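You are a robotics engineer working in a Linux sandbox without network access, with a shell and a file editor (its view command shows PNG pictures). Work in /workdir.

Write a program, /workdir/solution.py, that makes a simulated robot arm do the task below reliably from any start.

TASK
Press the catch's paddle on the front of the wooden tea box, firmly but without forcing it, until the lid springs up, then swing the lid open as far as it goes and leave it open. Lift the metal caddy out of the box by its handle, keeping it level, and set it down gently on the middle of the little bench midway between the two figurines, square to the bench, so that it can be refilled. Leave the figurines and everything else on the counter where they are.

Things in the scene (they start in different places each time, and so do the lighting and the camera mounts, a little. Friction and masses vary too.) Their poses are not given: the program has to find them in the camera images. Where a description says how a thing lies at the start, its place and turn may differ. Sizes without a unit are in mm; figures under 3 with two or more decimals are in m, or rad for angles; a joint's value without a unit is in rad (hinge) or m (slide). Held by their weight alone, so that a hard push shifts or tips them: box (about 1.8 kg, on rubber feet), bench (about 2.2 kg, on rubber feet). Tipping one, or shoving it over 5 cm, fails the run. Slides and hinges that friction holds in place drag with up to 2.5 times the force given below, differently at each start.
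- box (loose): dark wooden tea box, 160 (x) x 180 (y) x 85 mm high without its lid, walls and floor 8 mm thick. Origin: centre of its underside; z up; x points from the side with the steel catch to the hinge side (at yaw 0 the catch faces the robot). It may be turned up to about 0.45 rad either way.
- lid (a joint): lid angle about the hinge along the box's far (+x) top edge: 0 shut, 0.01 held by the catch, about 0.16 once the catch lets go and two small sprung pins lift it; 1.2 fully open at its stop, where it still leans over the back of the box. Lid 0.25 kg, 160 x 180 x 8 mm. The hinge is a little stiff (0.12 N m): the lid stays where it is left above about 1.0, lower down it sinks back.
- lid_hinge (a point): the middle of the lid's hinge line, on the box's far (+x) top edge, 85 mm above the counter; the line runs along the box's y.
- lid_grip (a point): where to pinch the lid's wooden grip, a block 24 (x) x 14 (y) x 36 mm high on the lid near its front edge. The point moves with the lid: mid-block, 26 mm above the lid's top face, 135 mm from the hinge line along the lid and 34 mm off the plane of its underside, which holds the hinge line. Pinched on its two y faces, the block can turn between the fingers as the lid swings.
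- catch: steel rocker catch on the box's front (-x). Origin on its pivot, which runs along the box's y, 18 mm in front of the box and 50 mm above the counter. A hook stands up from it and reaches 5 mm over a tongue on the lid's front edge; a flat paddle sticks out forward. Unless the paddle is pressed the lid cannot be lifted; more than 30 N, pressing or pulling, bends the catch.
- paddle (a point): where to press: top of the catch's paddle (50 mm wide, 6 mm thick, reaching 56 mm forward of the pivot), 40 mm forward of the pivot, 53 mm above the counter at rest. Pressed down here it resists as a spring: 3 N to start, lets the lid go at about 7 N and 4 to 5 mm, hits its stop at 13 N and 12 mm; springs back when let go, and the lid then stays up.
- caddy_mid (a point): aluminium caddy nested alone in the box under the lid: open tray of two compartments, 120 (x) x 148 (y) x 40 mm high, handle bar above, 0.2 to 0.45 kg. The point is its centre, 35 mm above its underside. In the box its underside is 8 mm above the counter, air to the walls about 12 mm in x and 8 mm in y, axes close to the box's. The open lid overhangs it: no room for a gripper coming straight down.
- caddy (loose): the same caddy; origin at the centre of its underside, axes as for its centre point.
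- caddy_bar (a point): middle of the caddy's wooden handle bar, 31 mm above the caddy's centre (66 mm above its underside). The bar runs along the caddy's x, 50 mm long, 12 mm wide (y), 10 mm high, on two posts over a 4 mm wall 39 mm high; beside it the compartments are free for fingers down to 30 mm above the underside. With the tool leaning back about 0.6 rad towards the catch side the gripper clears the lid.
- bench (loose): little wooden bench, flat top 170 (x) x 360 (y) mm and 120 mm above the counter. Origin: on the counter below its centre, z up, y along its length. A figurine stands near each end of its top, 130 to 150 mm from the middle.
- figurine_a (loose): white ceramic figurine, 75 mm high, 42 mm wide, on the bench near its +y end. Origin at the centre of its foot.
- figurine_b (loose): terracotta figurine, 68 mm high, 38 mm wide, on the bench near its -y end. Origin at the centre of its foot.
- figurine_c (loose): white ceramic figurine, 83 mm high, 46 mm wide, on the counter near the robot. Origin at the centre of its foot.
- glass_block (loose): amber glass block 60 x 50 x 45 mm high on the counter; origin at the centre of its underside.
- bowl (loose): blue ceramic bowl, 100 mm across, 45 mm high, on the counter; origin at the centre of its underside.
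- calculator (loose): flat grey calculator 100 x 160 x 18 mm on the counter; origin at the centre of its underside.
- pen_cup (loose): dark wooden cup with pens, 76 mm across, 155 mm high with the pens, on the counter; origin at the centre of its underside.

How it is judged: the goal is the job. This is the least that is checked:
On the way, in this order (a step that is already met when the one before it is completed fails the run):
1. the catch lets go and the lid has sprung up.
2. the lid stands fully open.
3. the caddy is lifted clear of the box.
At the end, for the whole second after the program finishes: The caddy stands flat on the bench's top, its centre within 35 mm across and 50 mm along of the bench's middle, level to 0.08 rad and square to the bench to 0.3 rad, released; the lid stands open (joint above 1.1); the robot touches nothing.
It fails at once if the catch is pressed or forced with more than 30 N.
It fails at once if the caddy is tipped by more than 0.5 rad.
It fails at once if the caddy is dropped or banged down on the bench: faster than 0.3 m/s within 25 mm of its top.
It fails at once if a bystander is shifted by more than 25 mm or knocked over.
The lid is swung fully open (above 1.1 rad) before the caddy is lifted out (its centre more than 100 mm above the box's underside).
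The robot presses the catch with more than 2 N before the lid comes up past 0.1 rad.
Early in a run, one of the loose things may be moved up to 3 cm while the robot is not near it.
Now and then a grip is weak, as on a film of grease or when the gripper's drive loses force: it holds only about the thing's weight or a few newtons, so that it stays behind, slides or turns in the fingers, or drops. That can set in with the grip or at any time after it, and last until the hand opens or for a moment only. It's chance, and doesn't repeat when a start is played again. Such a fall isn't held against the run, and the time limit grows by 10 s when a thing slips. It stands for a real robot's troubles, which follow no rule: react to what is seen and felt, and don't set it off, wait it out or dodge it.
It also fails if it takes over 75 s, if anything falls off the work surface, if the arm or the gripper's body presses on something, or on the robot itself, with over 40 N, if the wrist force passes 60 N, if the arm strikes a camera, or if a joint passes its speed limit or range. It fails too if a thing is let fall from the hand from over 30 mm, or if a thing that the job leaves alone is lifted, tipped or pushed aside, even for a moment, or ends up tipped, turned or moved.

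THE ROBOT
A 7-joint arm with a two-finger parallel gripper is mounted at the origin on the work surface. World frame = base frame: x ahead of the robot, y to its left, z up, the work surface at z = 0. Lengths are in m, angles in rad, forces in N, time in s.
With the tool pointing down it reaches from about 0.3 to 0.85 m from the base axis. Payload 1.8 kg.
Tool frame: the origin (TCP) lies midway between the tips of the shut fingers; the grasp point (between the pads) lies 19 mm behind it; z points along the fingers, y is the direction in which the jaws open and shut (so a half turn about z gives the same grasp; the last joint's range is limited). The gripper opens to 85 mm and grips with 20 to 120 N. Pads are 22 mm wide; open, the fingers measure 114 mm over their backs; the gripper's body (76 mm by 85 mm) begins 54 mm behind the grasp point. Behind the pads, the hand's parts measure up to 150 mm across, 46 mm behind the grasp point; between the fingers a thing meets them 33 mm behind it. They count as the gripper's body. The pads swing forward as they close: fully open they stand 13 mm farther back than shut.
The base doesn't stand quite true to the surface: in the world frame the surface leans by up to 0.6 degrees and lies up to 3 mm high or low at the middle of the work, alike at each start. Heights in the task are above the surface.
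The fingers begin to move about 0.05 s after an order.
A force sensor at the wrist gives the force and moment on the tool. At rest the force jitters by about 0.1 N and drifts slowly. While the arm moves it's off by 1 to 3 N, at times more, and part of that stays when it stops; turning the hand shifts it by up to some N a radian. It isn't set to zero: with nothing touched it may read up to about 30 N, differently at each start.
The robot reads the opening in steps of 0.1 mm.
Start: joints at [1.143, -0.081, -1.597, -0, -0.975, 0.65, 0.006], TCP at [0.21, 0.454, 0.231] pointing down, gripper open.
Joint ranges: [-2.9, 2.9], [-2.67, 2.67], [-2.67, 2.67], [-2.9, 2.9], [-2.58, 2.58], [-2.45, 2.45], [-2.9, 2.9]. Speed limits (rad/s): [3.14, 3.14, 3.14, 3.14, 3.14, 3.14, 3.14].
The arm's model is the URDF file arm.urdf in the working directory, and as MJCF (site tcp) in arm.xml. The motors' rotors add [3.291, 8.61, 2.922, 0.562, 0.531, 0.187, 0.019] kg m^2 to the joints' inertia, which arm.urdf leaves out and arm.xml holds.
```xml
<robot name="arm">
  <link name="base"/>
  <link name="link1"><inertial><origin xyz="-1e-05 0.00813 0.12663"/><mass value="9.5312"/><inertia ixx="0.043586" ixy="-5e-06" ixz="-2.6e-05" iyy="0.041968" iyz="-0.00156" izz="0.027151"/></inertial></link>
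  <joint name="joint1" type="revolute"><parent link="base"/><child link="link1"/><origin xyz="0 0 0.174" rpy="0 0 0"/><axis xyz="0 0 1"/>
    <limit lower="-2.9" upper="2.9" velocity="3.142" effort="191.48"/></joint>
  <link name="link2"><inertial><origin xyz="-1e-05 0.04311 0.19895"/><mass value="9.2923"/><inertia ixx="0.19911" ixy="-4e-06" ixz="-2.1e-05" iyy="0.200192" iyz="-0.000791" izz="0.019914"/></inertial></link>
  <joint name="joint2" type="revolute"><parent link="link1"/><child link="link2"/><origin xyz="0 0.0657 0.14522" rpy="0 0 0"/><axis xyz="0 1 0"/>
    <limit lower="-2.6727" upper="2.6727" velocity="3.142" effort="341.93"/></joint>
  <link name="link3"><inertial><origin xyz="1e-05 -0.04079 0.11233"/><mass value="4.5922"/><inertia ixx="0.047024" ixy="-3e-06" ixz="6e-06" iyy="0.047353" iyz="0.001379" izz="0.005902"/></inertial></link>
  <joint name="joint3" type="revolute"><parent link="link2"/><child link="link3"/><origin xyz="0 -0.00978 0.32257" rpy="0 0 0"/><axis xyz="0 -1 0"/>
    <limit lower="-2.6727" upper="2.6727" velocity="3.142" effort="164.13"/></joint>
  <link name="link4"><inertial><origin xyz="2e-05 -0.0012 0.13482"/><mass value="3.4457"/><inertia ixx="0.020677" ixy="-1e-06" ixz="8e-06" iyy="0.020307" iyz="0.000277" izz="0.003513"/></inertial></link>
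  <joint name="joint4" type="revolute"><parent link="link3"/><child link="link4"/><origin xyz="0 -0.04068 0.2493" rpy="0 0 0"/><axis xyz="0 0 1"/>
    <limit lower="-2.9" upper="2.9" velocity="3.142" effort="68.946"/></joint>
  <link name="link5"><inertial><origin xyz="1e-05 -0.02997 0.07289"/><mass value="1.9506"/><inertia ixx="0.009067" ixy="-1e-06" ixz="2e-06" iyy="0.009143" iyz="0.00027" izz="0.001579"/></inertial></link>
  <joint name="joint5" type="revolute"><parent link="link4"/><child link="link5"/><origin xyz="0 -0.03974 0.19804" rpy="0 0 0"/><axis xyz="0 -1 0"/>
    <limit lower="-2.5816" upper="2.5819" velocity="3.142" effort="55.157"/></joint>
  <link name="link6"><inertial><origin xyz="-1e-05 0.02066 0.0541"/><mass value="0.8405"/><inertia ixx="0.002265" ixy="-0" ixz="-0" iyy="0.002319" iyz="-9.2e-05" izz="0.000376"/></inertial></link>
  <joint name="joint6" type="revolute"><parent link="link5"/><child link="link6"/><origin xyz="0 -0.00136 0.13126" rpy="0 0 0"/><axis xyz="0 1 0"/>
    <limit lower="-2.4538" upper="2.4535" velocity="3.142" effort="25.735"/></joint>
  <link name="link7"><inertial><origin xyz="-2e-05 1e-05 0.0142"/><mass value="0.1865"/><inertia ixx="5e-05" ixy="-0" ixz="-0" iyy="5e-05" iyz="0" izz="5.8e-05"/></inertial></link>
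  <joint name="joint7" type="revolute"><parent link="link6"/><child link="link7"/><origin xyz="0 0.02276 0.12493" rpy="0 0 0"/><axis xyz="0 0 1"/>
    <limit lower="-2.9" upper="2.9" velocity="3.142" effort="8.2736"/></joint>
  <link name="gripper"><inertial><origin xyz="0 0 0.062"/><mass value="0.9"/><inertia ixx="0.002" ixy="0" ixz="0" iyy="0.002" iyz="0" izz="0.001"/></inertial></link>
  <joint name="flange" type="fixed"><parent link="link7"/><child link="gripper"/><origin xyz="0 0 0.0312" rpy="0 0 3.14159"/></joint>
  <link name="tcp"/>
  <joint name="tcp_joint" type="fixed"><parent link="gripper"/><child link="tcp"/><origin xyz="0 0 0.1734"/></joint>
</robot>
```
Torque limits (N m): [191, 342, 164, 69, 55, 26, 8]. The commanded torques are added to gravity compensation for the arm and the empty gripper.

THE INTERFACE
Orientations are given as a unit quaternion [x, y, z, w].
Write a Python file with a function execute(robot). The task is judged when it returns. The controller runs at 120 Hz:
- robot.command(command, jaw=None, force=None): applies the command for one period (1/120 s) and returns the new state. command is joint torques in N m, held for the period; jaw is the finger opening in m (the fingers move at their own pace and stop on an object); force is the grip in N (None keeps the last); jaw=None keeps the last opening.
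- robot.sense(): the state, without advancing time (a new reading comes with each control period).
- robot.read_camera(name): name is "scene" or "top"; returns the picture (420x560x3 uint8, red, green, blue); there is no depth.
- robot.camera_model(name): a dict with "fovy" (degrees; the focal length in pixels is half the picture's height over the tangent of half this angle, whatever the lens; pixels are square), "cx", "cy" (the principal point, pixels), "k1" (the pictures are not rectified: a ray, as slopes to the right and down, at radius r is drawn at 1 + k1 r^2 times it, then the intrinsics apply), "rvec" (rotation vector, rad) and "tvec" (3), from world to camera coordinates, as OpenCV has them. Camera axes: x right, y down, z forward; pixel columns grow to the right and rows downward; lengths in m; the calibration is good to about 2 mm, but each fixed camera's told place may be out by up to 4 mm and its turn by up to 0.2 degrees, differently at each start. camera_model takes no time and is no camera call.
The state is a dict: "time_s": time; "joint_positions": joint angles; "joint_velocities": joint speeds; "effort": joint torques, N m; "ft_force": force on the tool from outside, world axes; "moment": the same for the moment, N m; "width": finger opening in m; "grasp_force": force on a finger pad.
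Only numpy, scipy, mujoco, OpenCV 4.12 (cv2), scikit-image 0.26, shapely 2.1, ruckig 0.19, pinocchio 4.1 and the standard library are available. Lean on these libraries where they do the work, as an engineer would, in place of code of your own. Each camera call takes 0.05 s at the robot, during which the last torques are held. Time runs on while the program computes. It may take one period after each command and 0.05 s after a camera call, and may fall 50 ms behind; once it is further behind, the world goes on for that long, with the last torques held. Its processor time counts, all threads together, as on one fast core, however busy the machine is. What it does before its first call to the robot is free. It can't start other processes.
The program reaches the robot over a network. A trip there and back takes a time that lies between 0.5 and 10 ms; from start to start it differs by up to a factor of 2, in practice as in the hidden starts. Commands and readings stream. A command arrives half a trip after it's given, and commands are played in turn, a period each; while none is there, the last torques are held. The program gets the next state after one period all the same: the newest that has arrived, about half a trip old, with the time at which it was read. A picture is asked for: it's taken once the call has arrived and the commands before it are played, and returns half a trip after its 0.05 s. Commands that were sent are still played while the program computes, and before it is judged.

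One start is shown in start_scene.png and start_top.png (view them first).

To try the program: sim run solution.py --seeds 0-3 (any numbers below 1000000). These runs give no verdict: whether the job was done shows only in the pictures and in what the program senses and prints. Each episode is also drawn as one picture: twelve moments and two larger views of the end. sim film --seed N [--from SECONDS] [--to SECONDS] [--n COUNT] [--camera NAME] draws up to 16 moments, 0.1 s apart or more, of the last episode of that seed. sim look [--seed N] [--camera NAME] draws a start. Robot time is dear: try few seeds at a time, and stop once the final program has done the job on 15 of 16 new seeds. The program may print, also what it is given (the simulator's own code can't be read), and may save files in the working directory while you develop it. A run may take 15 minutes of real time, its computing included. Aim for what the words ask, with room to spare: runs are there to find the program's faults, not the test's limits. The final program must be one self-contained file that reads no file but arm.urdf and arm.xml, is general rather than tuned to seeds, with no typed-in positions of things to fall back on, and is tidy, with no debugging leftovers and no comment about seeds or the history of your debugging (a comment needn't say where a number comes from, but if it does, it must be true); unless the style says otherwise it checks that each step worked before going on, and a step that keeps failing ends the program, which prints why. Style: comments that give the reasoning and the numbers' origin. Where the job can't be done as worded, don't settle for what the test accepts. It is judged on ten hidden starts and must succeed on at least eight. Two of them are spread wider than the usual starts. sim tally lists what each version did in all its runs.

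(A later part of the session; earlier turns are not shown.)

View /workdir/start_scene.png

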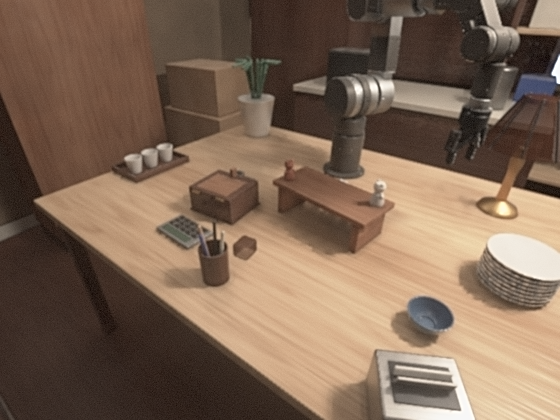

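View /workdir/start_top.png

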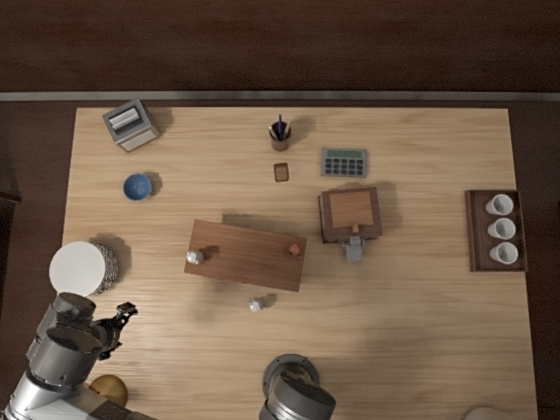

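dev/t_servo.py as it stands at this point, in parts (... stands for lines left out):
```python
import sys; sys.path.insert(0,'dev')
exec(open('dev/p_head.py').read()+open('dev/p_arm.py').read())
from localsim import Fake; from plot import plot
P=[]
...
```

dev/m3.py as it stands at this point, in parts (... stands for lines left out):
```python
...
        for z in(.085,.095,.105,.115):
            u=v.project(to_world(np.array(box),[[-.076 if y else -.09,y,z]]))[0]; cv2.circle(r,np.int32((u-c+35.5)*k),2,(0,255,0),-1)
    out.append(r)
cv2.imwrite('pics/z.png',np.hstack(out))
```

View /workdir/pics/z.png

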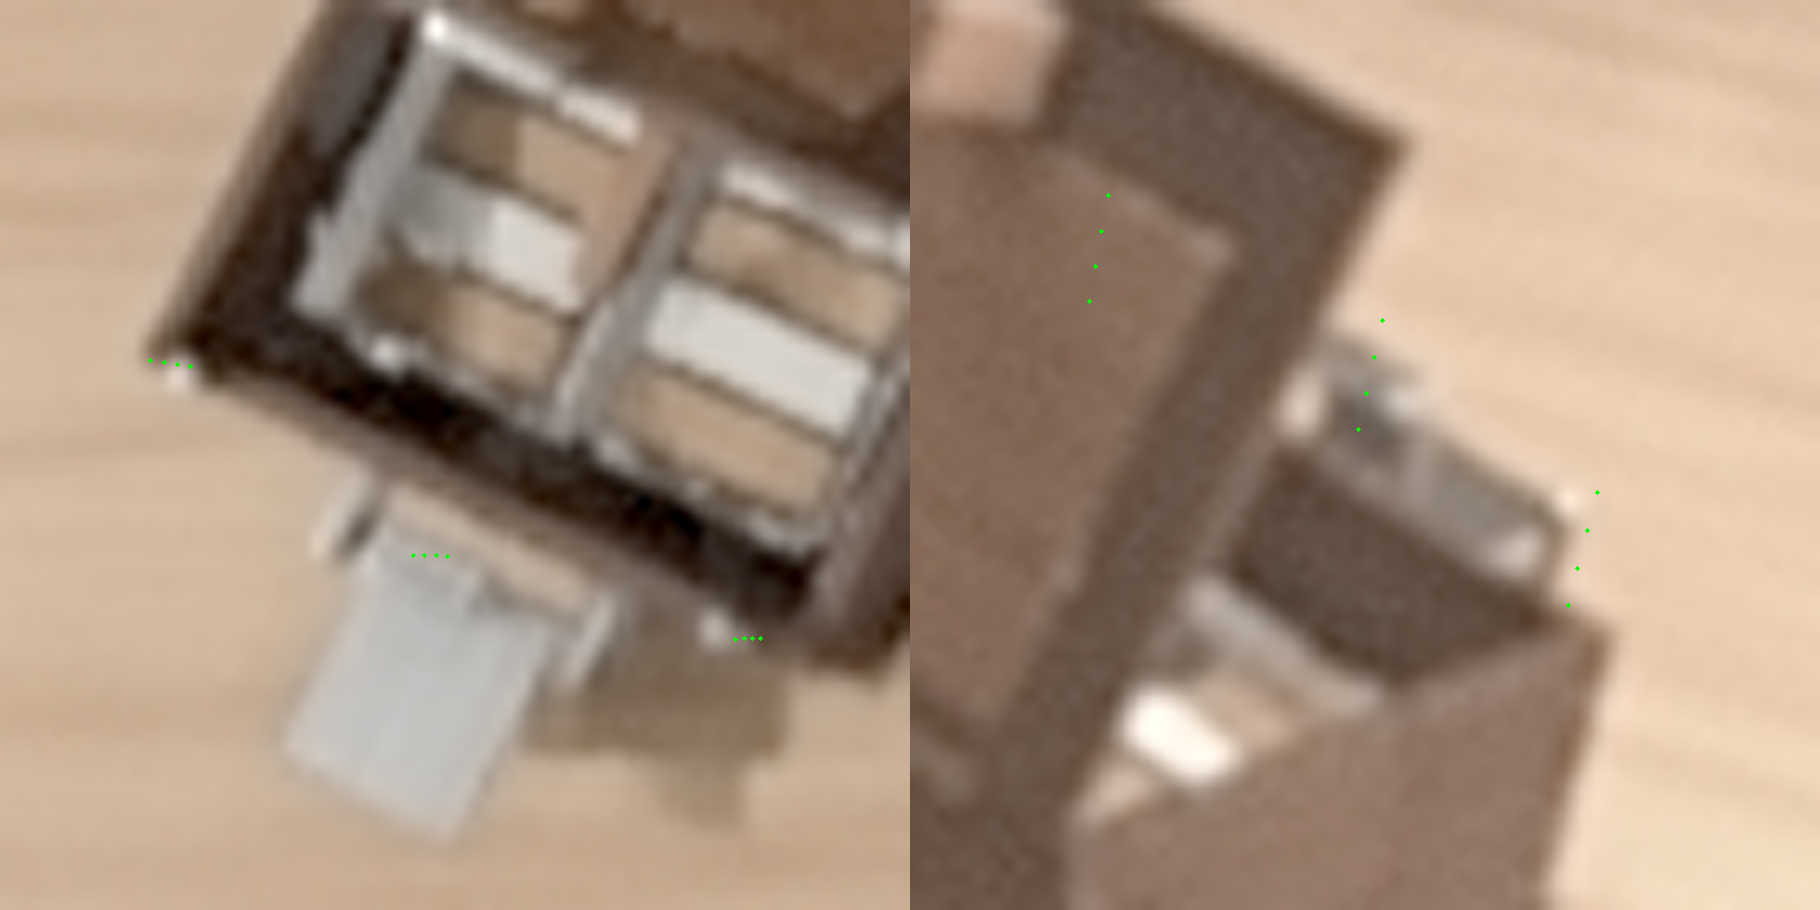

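```bash
cd /workdir; cat > dev/p_head.py <<'E'
"""Open the tea box and set its caddy down on the middle of the bench.

1. Find the box and the bench by their edges in the two cameras' pictures.
2. Press the paddle with the shut fingers, by force, and see that the lid is up.
3. Pinch the lid's grip and swing it round the hinge until its stop is felt.
4. Find the caddy, pinch its bar with the tool leaning back, thread it out from
   under the lid, carry it over and lower it until the bench is felt.

After each handling the arm stands aside and looks. What it sees decides the next
step, so a lid or a caddy that slipped is taken up again from where it is.
Units: m, rad, N, s. A thing's place is (x, y, z, yaw).
"""
from collections import namedtuple

import cv2
import mujoco
import numpy as np
from scipy.ndimage import map_coordinates
from scipy.optimize import least_squares

DT = 1 / 120
X, Y, Z = np.eye(3)


class Failure(Exception):
    """The job cannot be carried on; the message says why."""


def rot_z(a):
    c, s = np.cos(a), np.sin(a)
    return np.array([[c, -s, 0], [s, c, 0], [0, 0, 1]])


def rot_y(a):
    c, s = np.cos(a), np.sin(a)
    return np.array([[c, 0, s], [0, 1, 0], [-s, 0, c]])


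def to_world(place, local):
    return place[:3] + np.asarray(local) @ rot_z(place[3]).T


def to_local(place, world):
    return (np.asarray(world) - place[:3]) @ rot_z(place[3])


def half_turns_off(angle):
    """The same heading within +-pi/2, for things that look alike when turned round."""
    return (angle + np.pi / 2) % np.pi - np.pi / 2

E
cat > dev/p_vis.py <<'E'

# ----------------------------------------------------------------------------
# Seeing
# ----------------------------------------------------------------------------
# Things are found by their straight edges: first a search in the top picture,
# then a least-squares fit of the projected edges.

# Two channels. RED, log(red / green), hardly changes with light and shade: in the
# pictures it is about 0.05 on metal, 0.2 on the counter and 0.3 on the bench.
BRIGHT, RED = 0, 1
# Slope per pixel at which an edge counts as clear (for BRIGHT as a share of the
# brightness): a few times what pixel noise and wood grain give.
CLEAR_SLOPE = np.array([0.08, 0.025])

# Sample points on edges. `rise` is the direction in which the channel grows. A
# point is used if `face` is turned to the camera and `side` is not, which leaves
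# out the edges between two faces of the same colour.
Outline = namedtuple("Outline", "point along rise face side channel")
# `support` is, for each view, the share of the outline that lies on clear edges.
Fit = namedtuple("Fit", "params shifts support")


def edge(a, b, rise, channel, face=Z, side=(0, 0, 0)):
    """A straight edge, sampled about every 8 mm short of its ends."""
    a, b = np.array(a, float), np.array(b, float)
    length = np.linalg.norm(b - a)
    shares = np.linspace(0, 1, max(3, int(length / 0.008) + 1))[1:-1, None]
    directions = (np.tile(d, (len(shares), 1)) for d in ((b - a) / length, rise, face, side))
    return Outline(a + shares * (b - a), *directions, np.full(len(shares), channel))


def rectangle(x, y, z, channel, higher_inside, silhouette=False):
    """The edges of the level rectangle x[0]..x[1], y[0]..y[1] at height z."""
    corners = [(x[0], y[0], z), (x[1], y[0], z), (x[1], y[1], z), (x[0], y[1], z)]
    return join(*(edge(a, b, -out if higher_inside else out, channel, side=out * silhouette)
                  for a, b, out in zip(corners, corners[1:] + corners[:1], (-Y, X, Y, -X))))


def join(*outlines):
    return Outline(*map(np.concatenate, zip(*outlines)))


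def select(outline, keep):
    return Outline(*(field[keep] for field in outline))


def turned(outline, turn, offset):
    point, *directions = (field @ turn.T for field in outline[:5])
    return Outline(point + offset, *directions, outline.channel)


def placed(outline, place):
    return turned(outline, rot_z(place[3]), place[:3])


class View:
    """One camera's picture and its geometry. `correction` is added to its told place."""

    def __init__(self, model, frames, correction):
        rgb = np.mean(frames, axis=0, dtype=np.float32)
        self.turn = cv2.Rodrigues(np.asarray(model["rvec"], float))[0]
        self.eye = -self.turn.T @ np.asarray(model["tvec"], float) + correction
        self.focal = rgb.shape[0] / 2 / np.tan(np.radians(model["fovy"]) / 2)
        self.k1, self.principal = model["k1"], np.array([model["cx"], model["cy"]])
        # The added 8 grey levels keep the ratios quiet in the dark.
        soft = cv2.GaussianBlur(rgb, (0, 0), 0.6) + 8
        self.channels = np.stack([soft.mean(axis=2), np.log(soft[..., 0] / soft[..., 1])])

    def project(self, points):
        camera = (points - self.eye) @ self.turn.T
        slope = camera[..., :2] / camera[..., 2:]
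        bent = slope * (1 + self.k1 * (slope ** 2).sum(-1, keepdims=True))
        return bent * self.focal + self.principal

    def facing(self, outline):
        sight = self.eye - outline.point
        sight /= np.linalg.norm(sight, axis=1, keepdims=True)
        return ((sight * outline.face).sum(1) > 0.15) & ((sight * outline.side).sum(1) < 0.03)

    def find_edges(self, outline, reach):
        """For each point the steepest rise within `reach` pixels across its edge:
        returns where it lies, the edge's normal, and how clear it is (0 to 1)."""
        pixel = self.project(outline.point)
        along = self.project(outline.point + 0.001 * outline.along) - pixel
        along /= np.linalg.norm(along, axis=1, keepdims=True)
        normal = along[:, ::-1] * [1, -1]
        rise = self.project(outline.point + 0.001 * outline.rise) - pixel
        normal *= np.sign((normal * rise).sum(1, keepdims=True))
        steps = np.arange(-reach - 0.5, reach + 0.51, 0.25)
        line = pixel[:, None] + steps[:, None] * normal[:, None]
        channel = np.broadcast_to(outline.channel[:, None], line.shape[:2])
        profile = np.mean([map_coordinates(self.channels, [channel, p[..., 1], p[..., 0]],
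                                           order=1, mode="nearest")
                           for p in (line + k * along[:, None] for k in (-1, 0, 1))], axis=0)
        slope = profile[:, 4:] - profile[:, :-4]
        best = slope.argmax(axis=1)
        rows = np.arange(len(best))
        level = np.where(outline.channel == BRIGHT, profile[rows, best + 2], 1.0)
        clear = np.clip(slope[rows, best] / level / CLEAR_SLOPE[outline.channel], 0, 1)
        clear[(best == 0) | (best == slope.shape[1] - 1)] = 0
        return line[rows, best + 2], normal, clear

    def support(self, outline):
        """The share of an outline that lies within a pixel of a clear edge."""
        seen = select(outline, self.facing(outline))
        if len(seen.point) == 0:
            return 0.0
        found, _, clear = self.find_edges(seen, 2)
        return np.mean(clear * (np.linalg.norm(found - self.project(seen.point), axis=1) < 1.1))

    def search(self, outline, yaws, centre=(0.55, 0, 0), half=(0.36, 0.66)):
        """Best place for an outline of level edges on a level surface, in the region
        `half` round `centre`: by default the counter in front of the robot."""
        cell = 0.004  # about a pixel
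        margin = int(np.linalg.norm(outline.point[:, :2], axis=1).max() / cell) + 2
        xs, ys = (c + cell * np.arange(-int(h / cell) - margin, int(h / cell) + margin + 1)
                  for c, h in zip(centre, half))
        rows, columns = len(xs) - 2 * margin, len(ys) - 2 * margin
        # The picture is redrawn as a plan for each height at which there are edges.
        layers = list(zip(outline.channel, (centre[2] + outline.point[:, 2]).round(3)))
        slopes = {}
        for channel, height in set(layers):
            grid = np.stack(np.broadcast_arrays(xs[:, None], ys[None], height), axis=-1)
            plan = cv2.remap(self.channels[channel], self.project(grid).astype(np.float32), None,
                             cv2.INTER_LINEAR, borderMode=cv2.BORDER_REPLICATE)
            plan = cv2.GaussianBlur(np.log(plan) if channel == BRIGHT else plan, (0, 0), 0.8)
            slope = np.array(np.gradient(plan))
            # Saturated, so that a few harsh edges do not outvote a whole outline.
            slope /= np.maximum(np.hypot(*slope), 0.7 * CLEAR_SLOPE[channel])
            slopes[channel, height] = slope
        best, best_score = None, -np.inf
        for yaw in yaws:
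            trial = turned(outline, rot_z(yaw), 0)
            cells = np.rint(trial.point[:, :2] / cell).astype(int) + margin
            score = np.zeros((rows, columns), np.float32)
            rising = {}
            for (i, j), rise, layer in zip(cells, trial.rise.astype(np.float32), layers):
                key = layer, rise.tobytes()
                if key not in rising:
                    rising[key] = np.tensordot(rise[:2], slopes[layer], 1)
                score += rising[key][i:i + rows, j:j + columns]
            i, j = np.unravel_index(score.argmax(), score.shape)
            if score[i, j] > best_score:
                best = np.array([xs[i + margin], ys[j + margin], centre[2], yaw])
                best_score = score[i, j]
        return best


def fit(views, shape, guess, spread, slack=0.001, reaches=(4, 2.5, 2)):
    """Fit the outline shape(params) to the views. `spread` is how far each parameter
    is expected to lie from its guess, and `slack` how far each camera from its place."""
    count = len(guess)
    scale = np.r_[spread, np.full(3 * len(views), slack)]

    def unpack(scaled):
        change = scaled * scale
        return guess + change[:count], change[count:].reshape(-1, 3)

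    def outlines(scaled):
        params, shifts = unpack(scaled)
        outline = shape(params)
        return [outline._replace(point=outline.point - shift) for shift in shifts]

    def residuals(scaled, matches):
        misses = [clear * ((view.project(outline.point[seen]) - found) * normal).sum(1)
                  for view, outline, (seen, found, normal, clear)
                  in zip(views, outlines(scaled), matches)]
        # Misses beyond half a pixel weigh less and less: they are other things' edges.
        return np.r_[0.5 * np.arcsinh(np.concatenate(misses) / 0.5), scaled]

    scaled = np.zeros(len(scale))
    for reach in reaches:
        matches = []
        for view, outline in zip(views, outlines(scaled)):
            seen = view.facing(outline)
            matches.append((seen, *view.find_edges(select(outline, seen), reach)))
        scaled = least_squares(residuals, scaled, method="lm", ftol=1e-3, args=(matches,)).x
    support = np.array([view.support(o) for view, o in zip(views, outlines(scaled))])
    return Fit(*unpack(scaled), support)

E
cat > dev/p_things.py <<'E'

# ----------------------------------------------------------------------------
# The things (sizes from the task, unless said otherwise)
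# ----------------------------------------------------------------------------
HINGE = np.array([0.080, 0, 0.085])
PADDLE = np.array([-0.138, 0, 0.053])
LID_GRIP = np.array([-0.135, 0, 0.034])  # from the hinge, in the lid's axes
LID_SHUT, LID_OPEN = 0.01, 1.2
GRIP_WIDTH = 0.014
BOX_FLOOR = 0.008
BAR_HEIGHT, BAR_WIDTH = 0.066, 0.012
BENCH_TOP = 0.120

# The lid has a light inlay in a dark frame: 110 x 130 mm, 13 mm from the hinge
# edge, as measured in the top camera's pictures.
INLAY = rectangle((-0.123, -0.013), (-0.065, 0.065), 0.009, BRIGHT, True)
LID = join(INLAY, rectangle((-0.16, 0), (-0.09, 0.09), 0.008, BRIGHT, False, silhouette=True))
# A raised lid also shows the top camera its front face, dark against what is below.
RAISED_LID = join(LID, edge((-0.16, -0.09, 0), (-0.16, 0.09, 0), -X - Z, BRIGHT, -X, -Z),
                  edge((-0.16, -0.09, 0.008), (-0.16, 0.09, 0.008), Z - X, BRIGHT, -X, Z))
PADDLE_EDGES = join(edge((-0.154, -0.025, 0.053), (-0.154, 0.025, 0.053), -X, RED),
                    *(edge((-0.154, s * 0.025, 0.053), (-0.1, s * 0.025, 0.053), s * Y, RED)
                      for s in (-1, 1)))
BENCH = rectangle((-0.085, 0.085), (-0.18, 0.18), BENCH_TOP, RED, True)
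# The caddy's grey rim and middle wall, and in each compartment two white sachets
# among brown ones (measured in the pictures: 19 mm wide, at x = +-22, 26 mm up).
CADDY = join(
    rectangle((-0.06, 0.06), (-0.074, 0.074), 0.04, RED, False),
    *(edge((x + s * 0.0095, y * 0.012, 0.026), (x + s * 0.0095, y * 0.064, 0.026), s * X, RED)
      for x in (-0.022, 0.022) for s in (-1, 1) for y in (-1, 1)),
    *(edge((x * 0.028, s * 0.004, 0.039), (x * 0.06, s * 0.004, 0.039), s * Y, RED)
      for x in (-1, 1) for s in (-1, 1)))

# In the pictures true fits have a support of 0.7 to 1; shade and occlusion lower it.
SEEN = 0.5


def on_lid(box, angle, local):
    return to_world(box, HINGE + rot_y(angle) @ local)


def lid_at(params, outline=LID):
    """params: the box's place and the lid's angle."""
    return turned(outline, rot_z(params[3]) @ rot_y(params[4]), to_world(params, HINGE))


def fit_upright(top, outline, guess):
    """Refine the place of a thing that stands on a surface of known height."""
    return fit([top], lambda place: placed(outline, place), guess, [0.02, 0.02, 0.001, 0.1])


def find_shut_box(top, scene):
    # The paddle counts twice: it is small, but it tells the box from the tea tray.
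    marks = join(lid_at(np.zeros(5), INLAY), PADDLE_EDGES, PADDLE_EDGES)
    guess = top.search(marks, np.arange(-0.8, 0.81, 0.05))
    # The counter is within about 3 mm of z = 0. The cameras' errors (up to 4 mm and
    # 0.2 degrees) act like shifts of about 3 mm, which partly average out.
    return fit([top, scene], lid_at, np.r_[guess, LID_SHUT], [0.02, 0.02, 0.003, 0.1, 0.002],
               slack=0.003)


def find_lid(views, box, free=False):
    """The lid's angle on a box whose place is known, or if `free` roughly known."""
    def outline(angle):
        return RAISED_LID if angle > 0.6 else LID

    angle = max(np.arange(0, LID_OPEN + 0.03, 0.025), key=lambda a: sum(
        view.support(lid_at(np.r_[box, a], outline(a))) for view in views))
    spread = [0.01, 0.01, 0.001, 0.1, 0.1] if free else [0.001, 0.001, 0.001, 0.005, 0.1]
    return fit(views, lambda params: lid_at(params, outline(angle)), np.r_[box, angle], spread,
               reaches=(6, 4, 2.5, 2) if free else (2.5, 2))


def find_paddle(top, box):
    """The box's place as told by its paddle alone, which shows with the lid at any angle."""
    guess = top.search(PADDLE_EDGES, [box[3]], box, (0.05, 0.05))
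    return fit([top], lambda place: placed(PADDLE_EDGES, place), guess, [0.01, 0.01, 0.001, 0.002])


def find_bench(top):
    return fit_upright(top, BENCH, top.search(BENCH, np.arange(-0.8, 0.81, 0.04)))


def find_caddy_in_box(top, box):
    """Uses only those of its edges that the walls and the open lid leave in sight."""
    point = CADDY.point + BOX_FLOOR * Z
    sight = to_local(box, top.eye) - point
    at_rim = point + sight * (HINGE[2] - point[:, 2:]) / sight[:, 2:]
    lid_front = HINGE - 0.16 * rot_y(LID_OPEN) @ X
    at_lid = point + sight * (lid_front[2] - point[:, 2:]) / sight[:, 2:]
    outline = select(CADDY, (np.abs(at_rim[:, :2]) < [0.069, 0.079]).all(axis=1)
                     & (at_lid[:, 0] < lid_front[0] - 0.008))
    guess = top.search(outline, box[3] + np.arange(-0.12, 0.121, 0.03),
                       box[:3] + BOX_FLOOR * Z, (0.018, 0.018))
    return fit_upright(top, outline, guess)


def find_caddy(top, box, bench):
    """Returns what the caddy stands on, and its place."""
    any_yaw = np.arange(-np.pi / 2, np.pi / 2, 0.06)
    finders = {
        "bench": lambda: fit_upright(top, CADDY, top.search(
            CADDY, any_yaw, bench[:3] + BENCH_TOP * Z, (0.12, 0.18))),
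        "box": lambda: find_caddy_in_box(top, box),
        "counter": lambda: fit_upright(top, CADDY, top.search(CADDY, any_yaw))}
    found = {}
    for where, finder in finders.items():
        found[where] = finder()
        if found[where].support[0] > 0.7:
            break
    where = max(found, key=lambda name: found[name].support[0])
    if found[where].support[0] < SEEN:
        raise Failure("the caddy is not seen standing upright in the box, on the bench "
                      "or on the counter")
    return where, found[where].params
E
python - <<'E'
s=open('dev/p_arm.py').read()
s=s.replace('''def to_polar(''','''def hand(point, yaw, lean):
    return np.r_[point, yaw, lean]


def backed_off(pose, distance):
    return shifted(pose, -distance * tool_axis(pose))


def at_height(pose, height):
    return np.r_[pose[:2], height, pose[3:]]


def to_polar(''',1)
s=s.replace("[0.05, 1.0, 0.3, 0.3, 1.0, 1.0, 0.05]","[0.05, 0.5, 1.0, 0.3, 1.0, 1.0, 0.05]")
s=s.replace('''    def solve(self, pose, drift):
        """Joint angles for a pose near the present one. The spare degree of
        freedom moves the share `drift` of the way to the preferred posture."""''','''    def solve(self, q, pose, drift):
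        """Joint angles for a pose near that of q. The spare degree of freedom
        moves the share `drift` of the way to the preferred posture."""''').replace('''        q = self.q.copy()
        for pull''','''        q = q.copy()
        for pull''')
s=s.replace('''error - jac @ spare)
        return q''','''error - jac @ spare)
        if (np.abs(q) > self.model.jnt_range[:, 1] - 0.03).any():
            raise Failure("a pose is beyond the joints' range")
        return q''')
s=s.replace("q = self.solve(pose, min","q = self.solve(self.q, pose, min")
s=s.replace('''        if np.abs(dq).max() > 2.8 or (np.abs(q) > self.model.jnt_range[:, 1] - 0.03).any():
            raise Failure("the next pose is beyond the joints' speed or range")''','''        if np.abs(dq).max() > 2.8:
            raise Failure("a move would come too near a joint's speed limit")''')
a=s.index('    def follow(')
s=s[:a]+'''    def follow(self, path, seconds, stop=None, give=None):
        """Follow path(t). Returns True, halted, as soon as stop(t) holds.

        give(t) lists unit directions in which the hand gives way to outside force:
        1.5 mm/s per N beyond 1.2 N, which is about the sensor's error in slow moves.
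        """
        offset = np.zeros(3)
        for t in DT * np.arange(1, np.ceil(seconds / DT) + 1):
            for axis in give(t) if give else ():
                push = self.force @ axis
                offset += axis * DT * 0.0015 * (push - np.clip(push, -1.2, 1.2))
            before = self.pose
            self.step(shifted(path(t), offset))
            if stop and stop(t):
                self.brake(self.pose - before)
                return True
        return False

    def brake(self, stride):
        """Run out from `stride` per period at 3 m/s^2: at once, from a feeling pace."""
        steps = int(np.linalg.norm(stride[:3]) / (3.0 * DT * DT))
        for share in np.linspace(1, 0, steps + 1)[1:]:
            self.step(self.pose + share * stride)

    def move(self, *poses, speed=0.6, overlap=0.3, stop=None):
        """Go through the poses at no more than the given speed, rounding the corners.

        The legs are eased one by one and overlap in time. They run in polar
        coordinates, so that long ones go round the base instead of past it.
        """
        polar = np.array([to_polar(p) for p in (self.pose, *poses)])
        legs = np.diff(polar, axis=0)
        lengths = np.linalg.norm(np.diff([self.pose, *poses], axis=0)[:, :3], axis=1)
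        spans, q = [], self.q
        for start, leg, length in zip(polar, legs, lengths):
            # A dry run in 12 strides shows how fast the joints have to turn.
            track = [self.solve(q, from_polar(start), 0.0)]
            for share in np.arange(1, 13) / 12:
                track.append(self.solve(track[-1], from_polar(start + share * leg), 0.2))
            q, turn = track[-1], 12 * np.abs(np.diff(track, axis=0)).max()
            # Joints at up to half their limit; the hand at up to 1 m/s^2 (5.77 L / T^2).
            spans.append(max(1.875 * length / speed, 1.875 * turn / 1.57,
                             np.sqrt(5.77 * length), np.sqrt(turn), 0.25))
        spans = np.array(spans)
        starts = np.r_[0, np.cumsum(spans[:-1] - overlap * np.minimum(spans[:-1], spans[1:]))]
        return self.follow(lambda t: from_polar(polar[0] + ease((t - starts) / spans) @ legs),
                           starts[-1] + spans[-1], stop)

    def lower(self, distance, speed, stop):
        """Creep straight down until stop(t) holds."""
        start = self.pose
        return self.follow(lambda t: shifted(start, -Z * speed * t), distance / speed, stop)

    def pinch(self, width, force):
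        """Shut the jaws on a thing of the given width; returns whether they hold it.

        They shut slowly and the hand gives way meanwhile, so that it centres itself
        on the thing instead of shoving it over by the cameras' error.
        """
        self.tare()
        start, opening, rate = self.pose, self.width, 0.016
        axes = [rot_z(start[3]) @ Y, tool_axis(start)]

        def shutting(t):
            self.jaw = max(0.0, opening - rate * t)
            return start

        self.grip = 20.0
        self.follow(shutting, (opening - width + 0.005) / rate, give=lambda t: axes)
        self.jaw, self.grip, centred = 0.0, force, self.pose
        self.follow(lambda t: centred, 0.25, give=lambda t: axes)
        return abs(self.width - width) < 0.003

    def release(self):
        self.jaw = JAW_OPEN
        self.hold(0.35)

'''
s=s.replace('''GRASP_BEHIND_TCP = 0.019
''','''GRASP_BEHIND_TCP = 0.019
PAD_WIDTH = 0.022
# 10 mm to spare each side of the grip and the bar, yet narrow enough for the box.
JAW_OPEN = 0.034
''')
s=s.replace('''    def tare(self):
''','''    def tare(self):
        """Zero the force once the arm has settled: its offset shifts with every move."""
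''')
open('dev/p_arm.py','w').write(s)
E
cat > dev/p_job.py <<'E'

# ----------------------------------------------------------------------------
# The job
# ----------------------------------------------------------------------------
TRIES = 4
# The open lid's tongue, about 250 mm up, is the highest thing on the way. Both
# heights keep the lowest moving point (fingertips, caddy's underside) 30 mm above it.
TRAVEL_HEIGHT = 0.30
CARRY_HEIGHT = 0.28
# Leaning back keeps the gripper's body off the lid: a little at the paddle, and by
# the task's figure at the caddy in the box.
PRESS_LEAN, BOX_LEAN = 0.3, 0.6
# The bar is pinched 4 mm deeper than its middle; the fingers' lowest corners then
# stay 10 mm above what lies in the compartments.
CADDY_PINCH = BAR_HEIGHT - 0.004
# The lid is pinched 5 mm above its grip point, so that the pads' corners (22 mm from
# the grasp point) stay 9 mm off the lid as it turns.
LID_PINCH = LID_GRIP + 0.005 * Z


def way_out(rise):
    """The caddy's x in the box's axes when it has risen from the floor by `rise`.

    Until it has risen 102 mm it must stay behind the two pins on the front wall (110 mm
    high in the pictures), x > -13 mm. By then the lid, which leans over by 0.39 mm per
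    mm, demands x < -5 mm. So it goes up at -7 mm and bends away through that gap, a bit
    more steeply than the lid, until it is in front of the tongue.
    """
    def ramp(start):
        return 0.006 * np.logaddexp(0, (rise - start) / 0.006)

    return -0.007 - 0.55 * (ramp(0.100) - ramp(0.215))


class Job:
    def __init__(self, robot):
        self.robot, self.arm = robot, Arm(robot)
        self.corrections = {"top": np.zeros(3), "scene": np.zeros(3)}
        self.box = self.bench = self.top = None
        self.lid = LID_SHUT

    def say(self, text):
        print(f"{self.arm.state['time_s']:5.1f} s  {text}")

    def bumped(self, _):
        """A force well beyond the sensor's error in a move, and below any limit."""
        return np.linalg.norm(self.arm.force) > 10

    def empty(self, _):
        """The pads have closed past both the grip's and the bar's width."""
        return self.arm.width < 0.007

    # -- looking ---------------------------------------------------------------

    def views(self, *names):
        self.arm.rest()
        return [View(self.robot.camera_model(name),
                     [self.robot.read_camera(name) for _ in range(2)], self.corrections[name])
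                for name in names]

    def stand_aside(self):
        """Up, and round the base to the nearer side, out of the top camera's way."""
        arm = self.arm
        side, height = np.sign(arm.pose[1]), max(arm.pose[2], TRAVEL_HEIGHT)
        arm.move(at_height(arm.pose, height), from_polar([0.45, side * 1.05, height, side * 0.7, 0]))

    def survey(self):
        """Find the shut box, and correct both cameras so that they agree on it."""
        found = find_shut_box(*self.views("top", "scene"))
        if found.support[0] < SEEN:
            raise Failure("the box is not found in the top picture")
        self.box = found.params[:4]
        for name, shift in zip(("top", "scene"), found.shifts):
            self.corrections[name] += shift
        self.say(f"box at {self.box.round(3)}, support {found.support.round(2)}")

    def correct_box(self, offset):
        """Touch has shown the box to be `offset` from where it was seen. The cameras'
        places go along, so that what they show from now on fits the arm."""
        self.box[:3] += offset
        for correction in self.corrections.values():
            correction += offset

    def look(self):
        """Stand aside and see how the box and its lid are now."""
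        self.stand_aside()
        views = self.views("top", "scene")
        self.top = views[0]
        paddle = find_paddle(self.top, self.box)
        if paddle.support[0] > 0.7 and np.linalg.norm((paddle.params - self.box)[:2]) > 0.005:
            self.box = find_lid(views, paddle.params, free=True).params[:4]
            self.say(f"the box has moved to {self.box.round(3)}")
        found = find_lid(views, self.box)
        if found.support.max() < 0.3:
            raise Failure("the lid is not seen")
        self.lid = found.params[4]
        self.say(f"lid at {self.lid:.2f}, support {found.support.round(2)}")

    # -- the catch -------------------------------------------------------------

    def paddle_pose(self):
        """The hand with the lower corner of its shut fingertips on the paddle's point."""
        corner_to_grasp = rot_y(-PRESS_LEAN) @ [PAD_WIDTH / 2, 0, GRASP_BEHIND_TCP]
        return hand(to_world(self.box, PADDLE + corner_to_grasp), self.box[3], PRESS_LEAN)

    def go_to_paddle(self):
        """Hover over the paddle, higher than the catch's hook. The box may have been
        moved meanwhile; the scene camera, which the arm does not block, tells."""
        arm = self.arm
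        arm.jaw = 0.0
        for _ in range(TRIES):
            hover = shifted(self.paddle_pose(), 0.07 * Z)
            arm.move(at_height(arm.pose, TRAVEL_HEIGHT), at_height(hover, TRAVEL_HEIGHT), hover)
            known = self.box
            found = fit(self.views("scene"), lid_at, np.r_[known, LID_SHUT],
                        [0.01, 0.01, 0.0005, 0.05, 0.002])
            change = found.params[:4] - known
            if found.support[0] > SEEN and np.hypot(*change[:2]) < 0.004 and abs(change[3]) < 0.03:
                return
            self.say("the box does not look as it did: looking again")
            self.stand_aside()
            self.survey()
            if np.hypot(*(self.box - known)[:2]) < 0.002 and abs(self.box[3] - known[3]) < 0.02:
                # It was only hidden or shaded.
                hover = shifted(self.paddle_pose(), 0.07 * Z)
                arm.move(at_height(hover, TRAVEL_HEIGHT), hover)
                return
        raise Failure("the box does not stay in one place")

    def press_catch(self, force):
        arm = self.arm
        self.go_to_paddle()
        hover, touch = arm.pose, self.paddle_pose()
        arm.move(shifted(touch, 0.012 * Z))
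        arm.tare()
        free_heights = [arm.point[2]]

        def pressed(_):
            if arm.force[2] < 3:  # the paddle starts to give at 3 N
                free_heights.append(arm.point[2])
            return arm.force[2] > force

        # 12 mm of air, 12 mm of stroke and 8 mm for the error in height.
        felt = arm.lower(0.032, 0.015, pressed)
        arm.hold(0.25)
        height_error = free_heights[-1] - touch[2]
        self.say(f"pressed the paddle with {arm.force[2]:.1f} N, "
                 f"{1000 * (free_heights[-1] - arm.point[2]):.0f} mm deep, "
                 f"met {1000 * height_error:+.1f} mm from where it was seen")
        if felt and abs(height_error) < 0.008:
            self.correct_box(height_error * Z)
        arm.move(hover)
        arm.jaw = JAW_OPEN
        found = find_lid(self.views("scene"), self.box)
        self.lid = found.params[4]
        self.say(f"lid at {self.lid:.2f}, support {found.support.round(2)}")
        if found.support[0] < SEEN or not 0.08 < self.lid < 0.25:
            self.look()

    # -- the lid ---------------------------------------------------------------

    def swing_lid(self):
        """Pinch the lid's grip, tool upright, and take it round to the stop."""
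        arm, box, start = self.arm, self.box, self.lid
        across = rot_z(box[3]) @ Y

        def grip_pose(angle):
            return hand(on_lid(box, angle, LID_PINCH), box[3], 0.0)

        def outward(angle):
            return (on_lid(box, angle, LID_PINCH) - to_world(box, HINGE)) / np.linalg.norm(LID_PINCH)

        arm.jaw = JAW_OPEN
        above = shifted(grip_pose(start), 0.05 * Z)
        height = max(arm.pose[2], above[2])
        arm.move(at_height(arm.pose, height), at_height(above, height), above)
        arm.tare()
        # The weakest grip will do, and lets the block turn between the pads.
        if arm.move(grip_pose(start), speed=0.12, stop=self.bumped) or not arm.pinch(GRIP_WIDTH, 20):
            self.say("missed the lid's grip")
            arm.release()
            return
        self.correct_box(across * (across @ (arm.pose - grip_pose(start))[:3]))
        sunk = (arm.pose - grip_pose(start))[:3]

        # About 7 N at the grip of the open lid would tip the box (1.8 kg, 80 mm from
        # its edge, pushed 223 mm up). So the last stretch is crept, at 10 mm/s, and a
        # rise of 1.5 N over the running drag is taken as the stop.
        creep, creep_from, furthest = 0.07, 1.10, LID_OPEN + 0.1
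        brisk = max(1.0, 2.5 * (creep_from - start))
        drag = []

        def angle(t):
            return start + creep * t + (creep_from - start - creep * brisk) * ease(t / brisk)

        def ended(t):
            drag.append(-arm.force @ np.cross(across, outward(angle(t))))
            at_stop = t > brisk + 0.2 and drag[-1] > np.mean(drag[-60:-24]) + 1.5
            return at_stop or drag[-1] > 11 or self.empty(t)

        # Giving way along the radius and the hinge makes up for errors in the hinge's place.
        stopped = arm.follow(lambda t: shifted(grip_pose(angle(t)), sunk),
                             brisk + (furthest - creep_from) / creep, ended,
                             lambda t: [across, outward(angle(t))])
        outcome = ("the grip slipped out" if self.empty(0) else
                   "felt the stop" if stopped else "felt no stop")
        self.say(f"swung the lid: {outcome} at {angle(len(drag) * DT):.2f}")
        arm.release()

    def open_lid(self):
        """Whatever is needed to have the lid at its stop, as far as the cameras tell
        (to about 0.03), starting from the angle last seen."""
        for attempt in range(TRIES + 1):
            if self.lid > LID_OPEN - 0.06:
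                return
            if attempt == TRIES:
                raise Failure(f"the lid will not open; it stands at {self.lid:.2f}")
            if self.lid < 0.08:
                # It lets go at about 7 N, stops at 13 N and bends at 30 N.
                self.press_catch(11.5 if attempt == 0 else 15)
            if self.lid >= 0.08:
                self.swing_lid()
                self.look()

    # -- the caddy -------------------------------------------------------------

    def take_caddy(self, caddy, lean):
        """Come in along the tool's axis and pinch the bar; returns whether it is held."""
        arm = self.arm
        bearing = np.arctan2(caddy[1], caddy[0])
        yaw = caddy[3] if lean else bearing + half_turns_off(caddy[3] - bearing)
        grasp = hand(caddy[:3] + CADDY_PINCH * Z, yaw, lean)
        # 130 mm back the whole hand is in front of the open lid.
        clear, near = backed_off(grasp, 0.13), backed_off(grasp, 0.05)
        arm.jaw = JAW_OPEN
        arm.move(at_height(clear, max(clear[2], TRAVEL_HEIGHT)), clear, near)
        arm.tare()
        # 60 N holds many times its weight, and keeps it from swinging in the pads.
        return not arm.move(grasp, speed=0.12, stop=self.bumped) and arm.pinch(BAR_WIDTH, 60)

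    def lift_from_box(self, caddy):
        """Returns whether the caddy got out. If it catches on the way, it is put back."""
        arm, start = self.arm, self.arm.pose
        x, y, _ = to_local(self.box, caddy[:3])
        axes = rot_z(self.box[3])

        def pose_at(rise):
            # Over the first 40 mm it is brought parallel to the walls, midway in y.
            settled = ease(rise / 0.04)
            offset = axes @ [settled * (way_out(rise) - x), -settled * y, rise]
            return start + np.r_[offset, settled * (self.box[3] - start[3]), 0]

        total = CARRY_HEIGHT - BOX_FLOOR
        if not arm.follow(lambda t: pose_at(total * ease(t / 2.8)), 2.8,
                          lambda t: self.empty(t) or self.bumped(t),
                          lambda t: [axes @ X, axes @ Y]):
            return True
        if not self.empty(0):
            self.say("the caddy caught on something: putting it back")
            rise = arm.pose[2] - start[2]
            strayed = arm.pose - pose_at(rise)
            arm.follow(lambda t: pose_at(rise * (1 - ease(t / 2))) + strayed * (1 - ease(t / 2)),
                       2, lambda t: t > 0.5 and arm.force[2] > 4)
        return False

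    def set_down(self, lean):
        """Carry the caddy to the bench; returns whether it was felt to stand there."""
        arm = self.arm
        goal = hand(self.bench[:3] + (BENCH_TOP + CADDY_PINCH) * Z, self.bench[3], lean)
        if arm.move(at_height(goal, arm.pose[2]), speed=0.5, stop=self.empty):
            return False
        # It may have slid down the pads by up to 27 mm, so the feeling starts higher.
        if arm.move(shifted(goal, 0.033 * Z), speed=0.2, stop=self.empty):
            return False
        arm.tare()

        def standing(t):
            if arm.force[2] > 2:
                arm.grip = 20.0  # lets it swivel flat if one edge came down first
            return arm.force[2] > 6.5 or self.empty(t)  # more than its 4.4 N at most

        return arm.lower(0.033 + 0.010, 0.025, standing) and not self.empty(0)

    def move_caddy(self, where, caddy):
        arm = self.arm
        lean = BOX_LEAN if where == "box" else 0.0
        if not self.take_caddy(caddy, lean):
            self.say("missed the caddy's bar")
        else:
            if where == "box":
                lifted = self.lift_from_box(caddy)
            else:
                # On the bench it only has to come clear of the top.
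                height = arm.pose[2] + 0.035 if where == "bench" else CARRY_HEIGHT + CADDY_PINCH
                lifted = not arm.move(at_height(arm.pose, height), speed=0.25, stop=self.empty)
            if lifted and self.set_down(lean):
                self.say("set the caddy down")
            else:
                self.say("the caddy slipped out" if self.empty(0) else "the caddy was not set down")
        arm.release()
        # Out the way it came in, until the hand is clear of the bar and of the lid.
        distance = np.clip((TRAVEL_HEIGHT - arm.pose[2]) / np.cos(lean), 0.02, 0.13)
        arm.move(backed_off(arm.pose, distance))

    def run(self):
        self.arm.jaw = 0.0
        self.survey()
        for attempt in range(TRIES + 1):
            self.open_lid()
            # The bench is found this late so that an early move of it does no harm.
            bench = find_bench(self.top)
            if bench.support[0] < SEEN:
                raise Failure("the bench is not found in the top picture")
            self.bench = bench.params
            where, caddy = find_caddy(self.top, self.box, self.bench)
            base = self.box if where == "box" else self.bench
            x, y, _ = to_local(base, caddy[:3])
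            turn = half_turns_off(caddy[3] - base[3])
            self.say(f"caddy ({where}): {1000 * x:+.0f} mm across, {1000 * y:+.0f} mm along, "
                     f"turned {turn:+.2f} from the middle of the {'box' if where == 'box' else 'bench'}")
            if where == "bench" and np.hypot(x, y) < 0.015 and abs(turn) < 0.1:
                self.say("done: the caddy stands on the middle of the bench and the lid is open")
                return
            if attempt == TRIES:
                raise Failure("the caddy could not be set on the middle of the bench")
            self.move_caddy(where, caddy)
            self.look()


def execute(robot):
    cv2.setNumThreads(1)  # all threads' time counts against the robot's clock
    job = Job(robot)
    try:
        job.run()
    except Failure as reason:
        job.say(f"stopped: {reason}")
        job.arm.rest()
E
bash dev/build.sh
cat > dev/t_vis2.py <<'E'
import sys,pickle,time; sys.path.insert(0,'dev')
exec(open('solution.py').read()); np.set_printoptions(precision=4,suppress=True); cv2.setNumThreads(1)
def draw(im,v,o,k=5,half=45):
    p=v.project(o.point[v.facing(o)]); c=np.clip(p.mean(0).astype(int),half,[560-half,420-half])
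    r=cv2.resize(np.uint8(255*(im[c[1]-half:c[1]+half,c[0]-half:c[0]+half,::-1]/255)**.75),None,fx=k,fy=k,interpolation=cv2.INTER_CUBIC)
    for u in p: cv2.circle(r,np.int32(((u-c+half+.5)*k-.5).round()),1,(0,255,0),-1)
    return r
rows=[]
for fn in sys.argv[1:]:
    d=pickle.load(open(fn,'rb')); I=d['I']; cor={'top':0,'scene':0}
    V=lambda i:View(d['M'][I[i][1]],[I[i][2],I[i+1][2]],cor[I[i][1]])
    tops=[i for i in range(0,len(I),2) if I[i][1]=='top']; first=[i for i in tops if I[i][0]<12][-1]
    f=find_shut_box(V(first),V(first+2)); cor=dict(zip(('top','scene'),f.shifts)); box=f.params[:4]; print(fn,box,f.support,f.shifts.ravel()); row=[]
    for i in tops:
        if i<=first: continue
        top,scene=V(i),V(i+2); t=time.process_time()
        p=find_paddle(top,box); l=find_lid([top,scene],box); b=find_bench(top)
        print('  t',I[i][0],'paddle',(p.params-box)[:2]*1000,p.support,'lid',l.params[4].round(3),l.support,'free',find_lid([top,scene],p.params,True).params-np.r_[box,0],'bench',b.support)
        ay=np.arange(-np.pi/2,np.pi/2,.06)
        c=[fit_upright(top,CADDY,top.search(CADDY,ay,b.params[:3]+BENCH_TOP*Z,(.12,.18))),find_caddy_in_box(top,box),fit_upright(top,CADDY,top.search(CADDY,ay))]
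        print('     caddy',[x.support[0].round(2) for x in c],to_local(box,c[1].params[:3])*1000,(c[1].params[3]-box[3]).round(3),round(time.process_time()-t,2))
        k=int(np.argmax([x.support[0] for x in c]))
        if not row: row+=[draw(I[i][2],top,lid_at(l.params,RAISED_LID)),draw(I[i+2][2],scene,lid_at(l.params,RAISED_LID))]
        row+=[draw(I[i][2],top,placed(CADDY,c[k].params))]
    rows.append(np.hstack((row+[0*row[0]]*4)[:4]))
cv2.imwrite('pics/z.png',np.vstack(rows[:4]))
E
python dev/t_vis2.py data/r_65418.pkl
sed -i 's/a.solve(from_polar/a.solve(a.q,from_polar/; s/(.38,.52,.68)/(.42,.68)/; s/((-.11,0,.31),.6)/((-.075,0,.342),.6)/' dev/t_reach.py; python dev/t_reach.py
```

View /workdir/pics/z.png

```text
data/r_65418.pkl [ 0.4392  0.288   0.001  -0.4352] [0.9212 0.8617] [-0.0031  0.0002  0.0023  0.0031 -0.0002 -0.0034]
  t 17.675 paddle [ 0.1432 -0.3694] [1.] lid 1.209 [0.7124 0.7382] free [-0.0018 -0.0005 -0.0008 -0.0045  1.2142] bench [0.8647]
     caddy [np.float64(0.17), np.float64(0.82), np.float64(0.68)] [1.0662 1.4093 8.0718] 0.011 0.4
  t 32.9417 paddle [34.9734 49.6761] [0.0429] lid 0.437 [0.085  0.2043] free [0.0334 0.0403 0.     0.0522 1.2046] bench [0.7894]
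     caddy [np.float64(0.85), np.float64(0.22), np.float64(0.46)] [17.0209 -3.0735  8.0009] -0.058 0.39
0.42 0.35 -0.55 [ 0.15 -1.79 -0.31 -0.82  0.45  1.82] s0.23 r0.52 e0 | [ 0.13 -1.45 -0.   -0.88  0.68  1.15] s0.21 r0.57 e0 | [ 0.21 -1.84 -0.64 -0.81  0.43  1.94] s0.23 r0.53 e0 | [-0.01 -1.51 -0.59 -1.01  0.77  1.75] s0.22 r0.52 e0
0.42 0.35 0.55 [-0.52 -2.35 -0.1  -0.87  0.15  0.32] s0.17 r0.33 e0 | [ 0.24 -1.34 -0.   -0.85  0.72  0.13] s0.21 r0.61 e0 | [-0.31 -2.33 -0.29 -0.61 -0.05  0.48] s0.11 r0.38 e0 | [-0.79 -2.07 -0.2  -0.97  0.33  0.34] s0.14 r0.30 e0
0.42 0.12 -0.55 [-0.46 -2.32 -0.31 -0.97  0.29  1.55] s0.19 r0.34 e0 | [-0.13 -1.69 -0.   -0.97  0.61  0.74] s0.23 r0.48 e0 | [-0.34 -2.37 -0.67 -0.87  0.22  1.71] s0.18 r0.35 e0 | [-0.62 -1.99 -0.61 -1.17  0.62  1.51] s0.21 r0.33 e0
0.42 0.12 0.55 [-0.98 -2.57  0.18 -1.15  0.15 -0.64] s0.12 r0.23 e0 | [-0.08 -1.65 -0.   -0.95  0.62 -0.23] s0.23 r0.50 e0 | [-0.77 -2.58  0.43 -0.86 -0.01 -0.8 ] s0.11 r0.27 e0 | [-1.11 -2.18  0.44 -1.2   0.44 -0.72] s0.10 r0.21 e0
0.42 -0.12 -0.55 [-0.97 -2.58 -0.18 -1.15  0.15  0.67] s0.12 r0.23 e0 | [-0.08 -1.65 -0.   -0.95  0.62  0.24] s0.23 r0.50 e0 | [-0.76 -2.61 -0.45 -0.85 -0.02  0.84] s0.11 r0.28 e0 | [-1.1  -2.2  -0.45 -1.2   0.42  0.75] s0.10 r0.21 e0
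0.42 -0.12 0.55 [-0.47 -2.3   0.31 -0.98  0.3  -1.53] s0.19 r0.33 e0 | [-0.13 -1.69 -0.   -0.97  0.61 -0.73] s0.23 r0.48 e0 | [-0.35 -2.33  0.66 -0.89  0.25 -1.68] s0.18 r0.34 e0 | [-0.63 -1.95  0.62 -1.18  0.64 -1.49] s0.20 r0.32 e0
0.42 -0.38 -0.55 [-0.43 -2.29  0.11 -0.84  0.17 -0.37] s0.18 r0.35 e0 | [ 0.29 -1.28 -0.   -0.83  0.74 -0.16] s0.20 r0.63 e0 | [-0.23 -2.25  0.33 -0.6  -0.02 -0.55] s0.12 r0.39 e0 | [-0.71 -2.02  0.23 -0.94  0.34 -0.4 ] s0.15 r0.32 e0
0.42 -0.38 0.55 [ 0.22 -1.69  0.31 -0.81  0.49 -1.83] s0.22 r0.54 e0 | [ 0.17 -1.4  -0.   -0.87  0.7  -1.18] s0.21 r0.59 e0 | [ 0.28 -1.72  0.62 -0.81  0.48 -1.92] s0.22 r0.54 e0 | [ 0.06 -1.4   0.59 -0.99  0.83 -1.74] s0.21 r0.55 e0
0.68 0.35 -0.55 [ 0.56 -1.3  -0.31 -0.68  0.55  1.45] s0.20 r0.68 e0 | [ 0.83 -0.61 -0.   -0.6   1.1   0.96] s0.12 r0.80 e0 | [ 0.64 -1.31 -0.65 -0.63  0.48  1.58] s0.19 r0.70 e0 | [ 0.39 -1.09 -0.59 -0.77  0.79  1.4 ] s0.18 r0.67 e0
0.68 0.35 0.55 [ 0.18 -1.76  0.04 -0.65  0.26 -0.12] s0.23 r0.54 e0 | [ 0.96 -0.45 -0.   -0.52  1.21 -0.07] s0.09 r0.83 e0 | [ 0.34 -1.68  0.11 -0.47  0.07 -0.18] s0.16 r0.59 e0 | [-0.11 -1.6   0.08 -0.71  0.35 -0.13] s0.22 r0.52 e0
0.68 0.12 -0.55 [ 0.2  -1.74 -0.3  -0.72  0.35  1.17] s0.22 r0.55 e0 | [ 0.62 -0.88 -0.   -0.71  0.93  0.67] s0.16 r0.74 e0 | [ 0.32 -1.74 -0.68 -0.62  0.24  1.4 ] s0.22 r0.58 e0 | [-0.04 -1.55 -0.55 -0.84  0.54  1.18] s0.21 r0.53 e0
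0.68 0.12 0.55 [ 0.03 -1.9   0.2  -0.71  0.25 -0.66] s0.23 r0.49 e0 | [ 0.66 -0.84 -0.   -0.7   0.95 -0.34] s0.15 r0.75 e0 | [ 0.19 -1.84  0.52 -0.55  0.1  -0.9 ] s0.18 r0.53 e0 | [-0.25 -1.71  0.37 -0.8   0.4  -0.69] s0.22 r0.47 e0
0.68 -0.12 -0.55 [ 0.03 -1.91 -0.2  -0.71  0.24  0.68] s0.23 r0.49 e0 | [ 0.66 -0.84 -0.   -0.7   0.95  0.35] s0.15 r0.75 e0 | [ 0.19 -1.88 -0.54 -0.54  0.08  0.94] s0.17 r0.54 e0 | [-0.25 -1.73 -0.38 -0.8   0.39  0.71] s0.22 r0.47 e0
0.68 -0.12 0.55 [ 0.19 -1.73  0.29 -0.72  0.36 -1.16] s0.22 r0.54 e0 | [ 0.62 -0.88 -0.   -0.71  0.93 -0.66] s0.16 r0.74 e0 | [ 0.31 -1.7   0.66 -0.63  0.27 -1.37] s0.22 r0.56 e0 | [-0.04 -1.52  0.55 -0.84  0.57 -1.16] s0.22 r0.53 e0
0.68 -0.38 -0.55 [ 0.21 -1.72 -0.02 -0.64  0.27  0.08] s0.22 r0.56 e0 | [ 1.03 -0.35 -0.   -0.47  1.29  0.04] s0.08 r0.84 e0 | [ 0.37 -1.64 -0.07 -0.46  0.07  0.11] s0.16 r0.61 e0 | [-0.07 -1.57 -0.05 -0.69  0.35  0.08] s0.22 r0.53 e0
0.68 -0.38 0.55 [ 0.61 -1.21  0.31 -0.67  0.6  -1.46] s0.19 r0.70 e0 | [ 0.88 -0.54 -0.   -0.57  1.14 -0.99] s0.11 r0.81 e0 | [ 0.69 -1.2   0.64 -0.64  0.55 -1.57] s0.19 r0.70 e0 | [ 0.45 -0.98  0.6  -0.76  0.85 -1.4 ] s0.17 r0.69 e0
```

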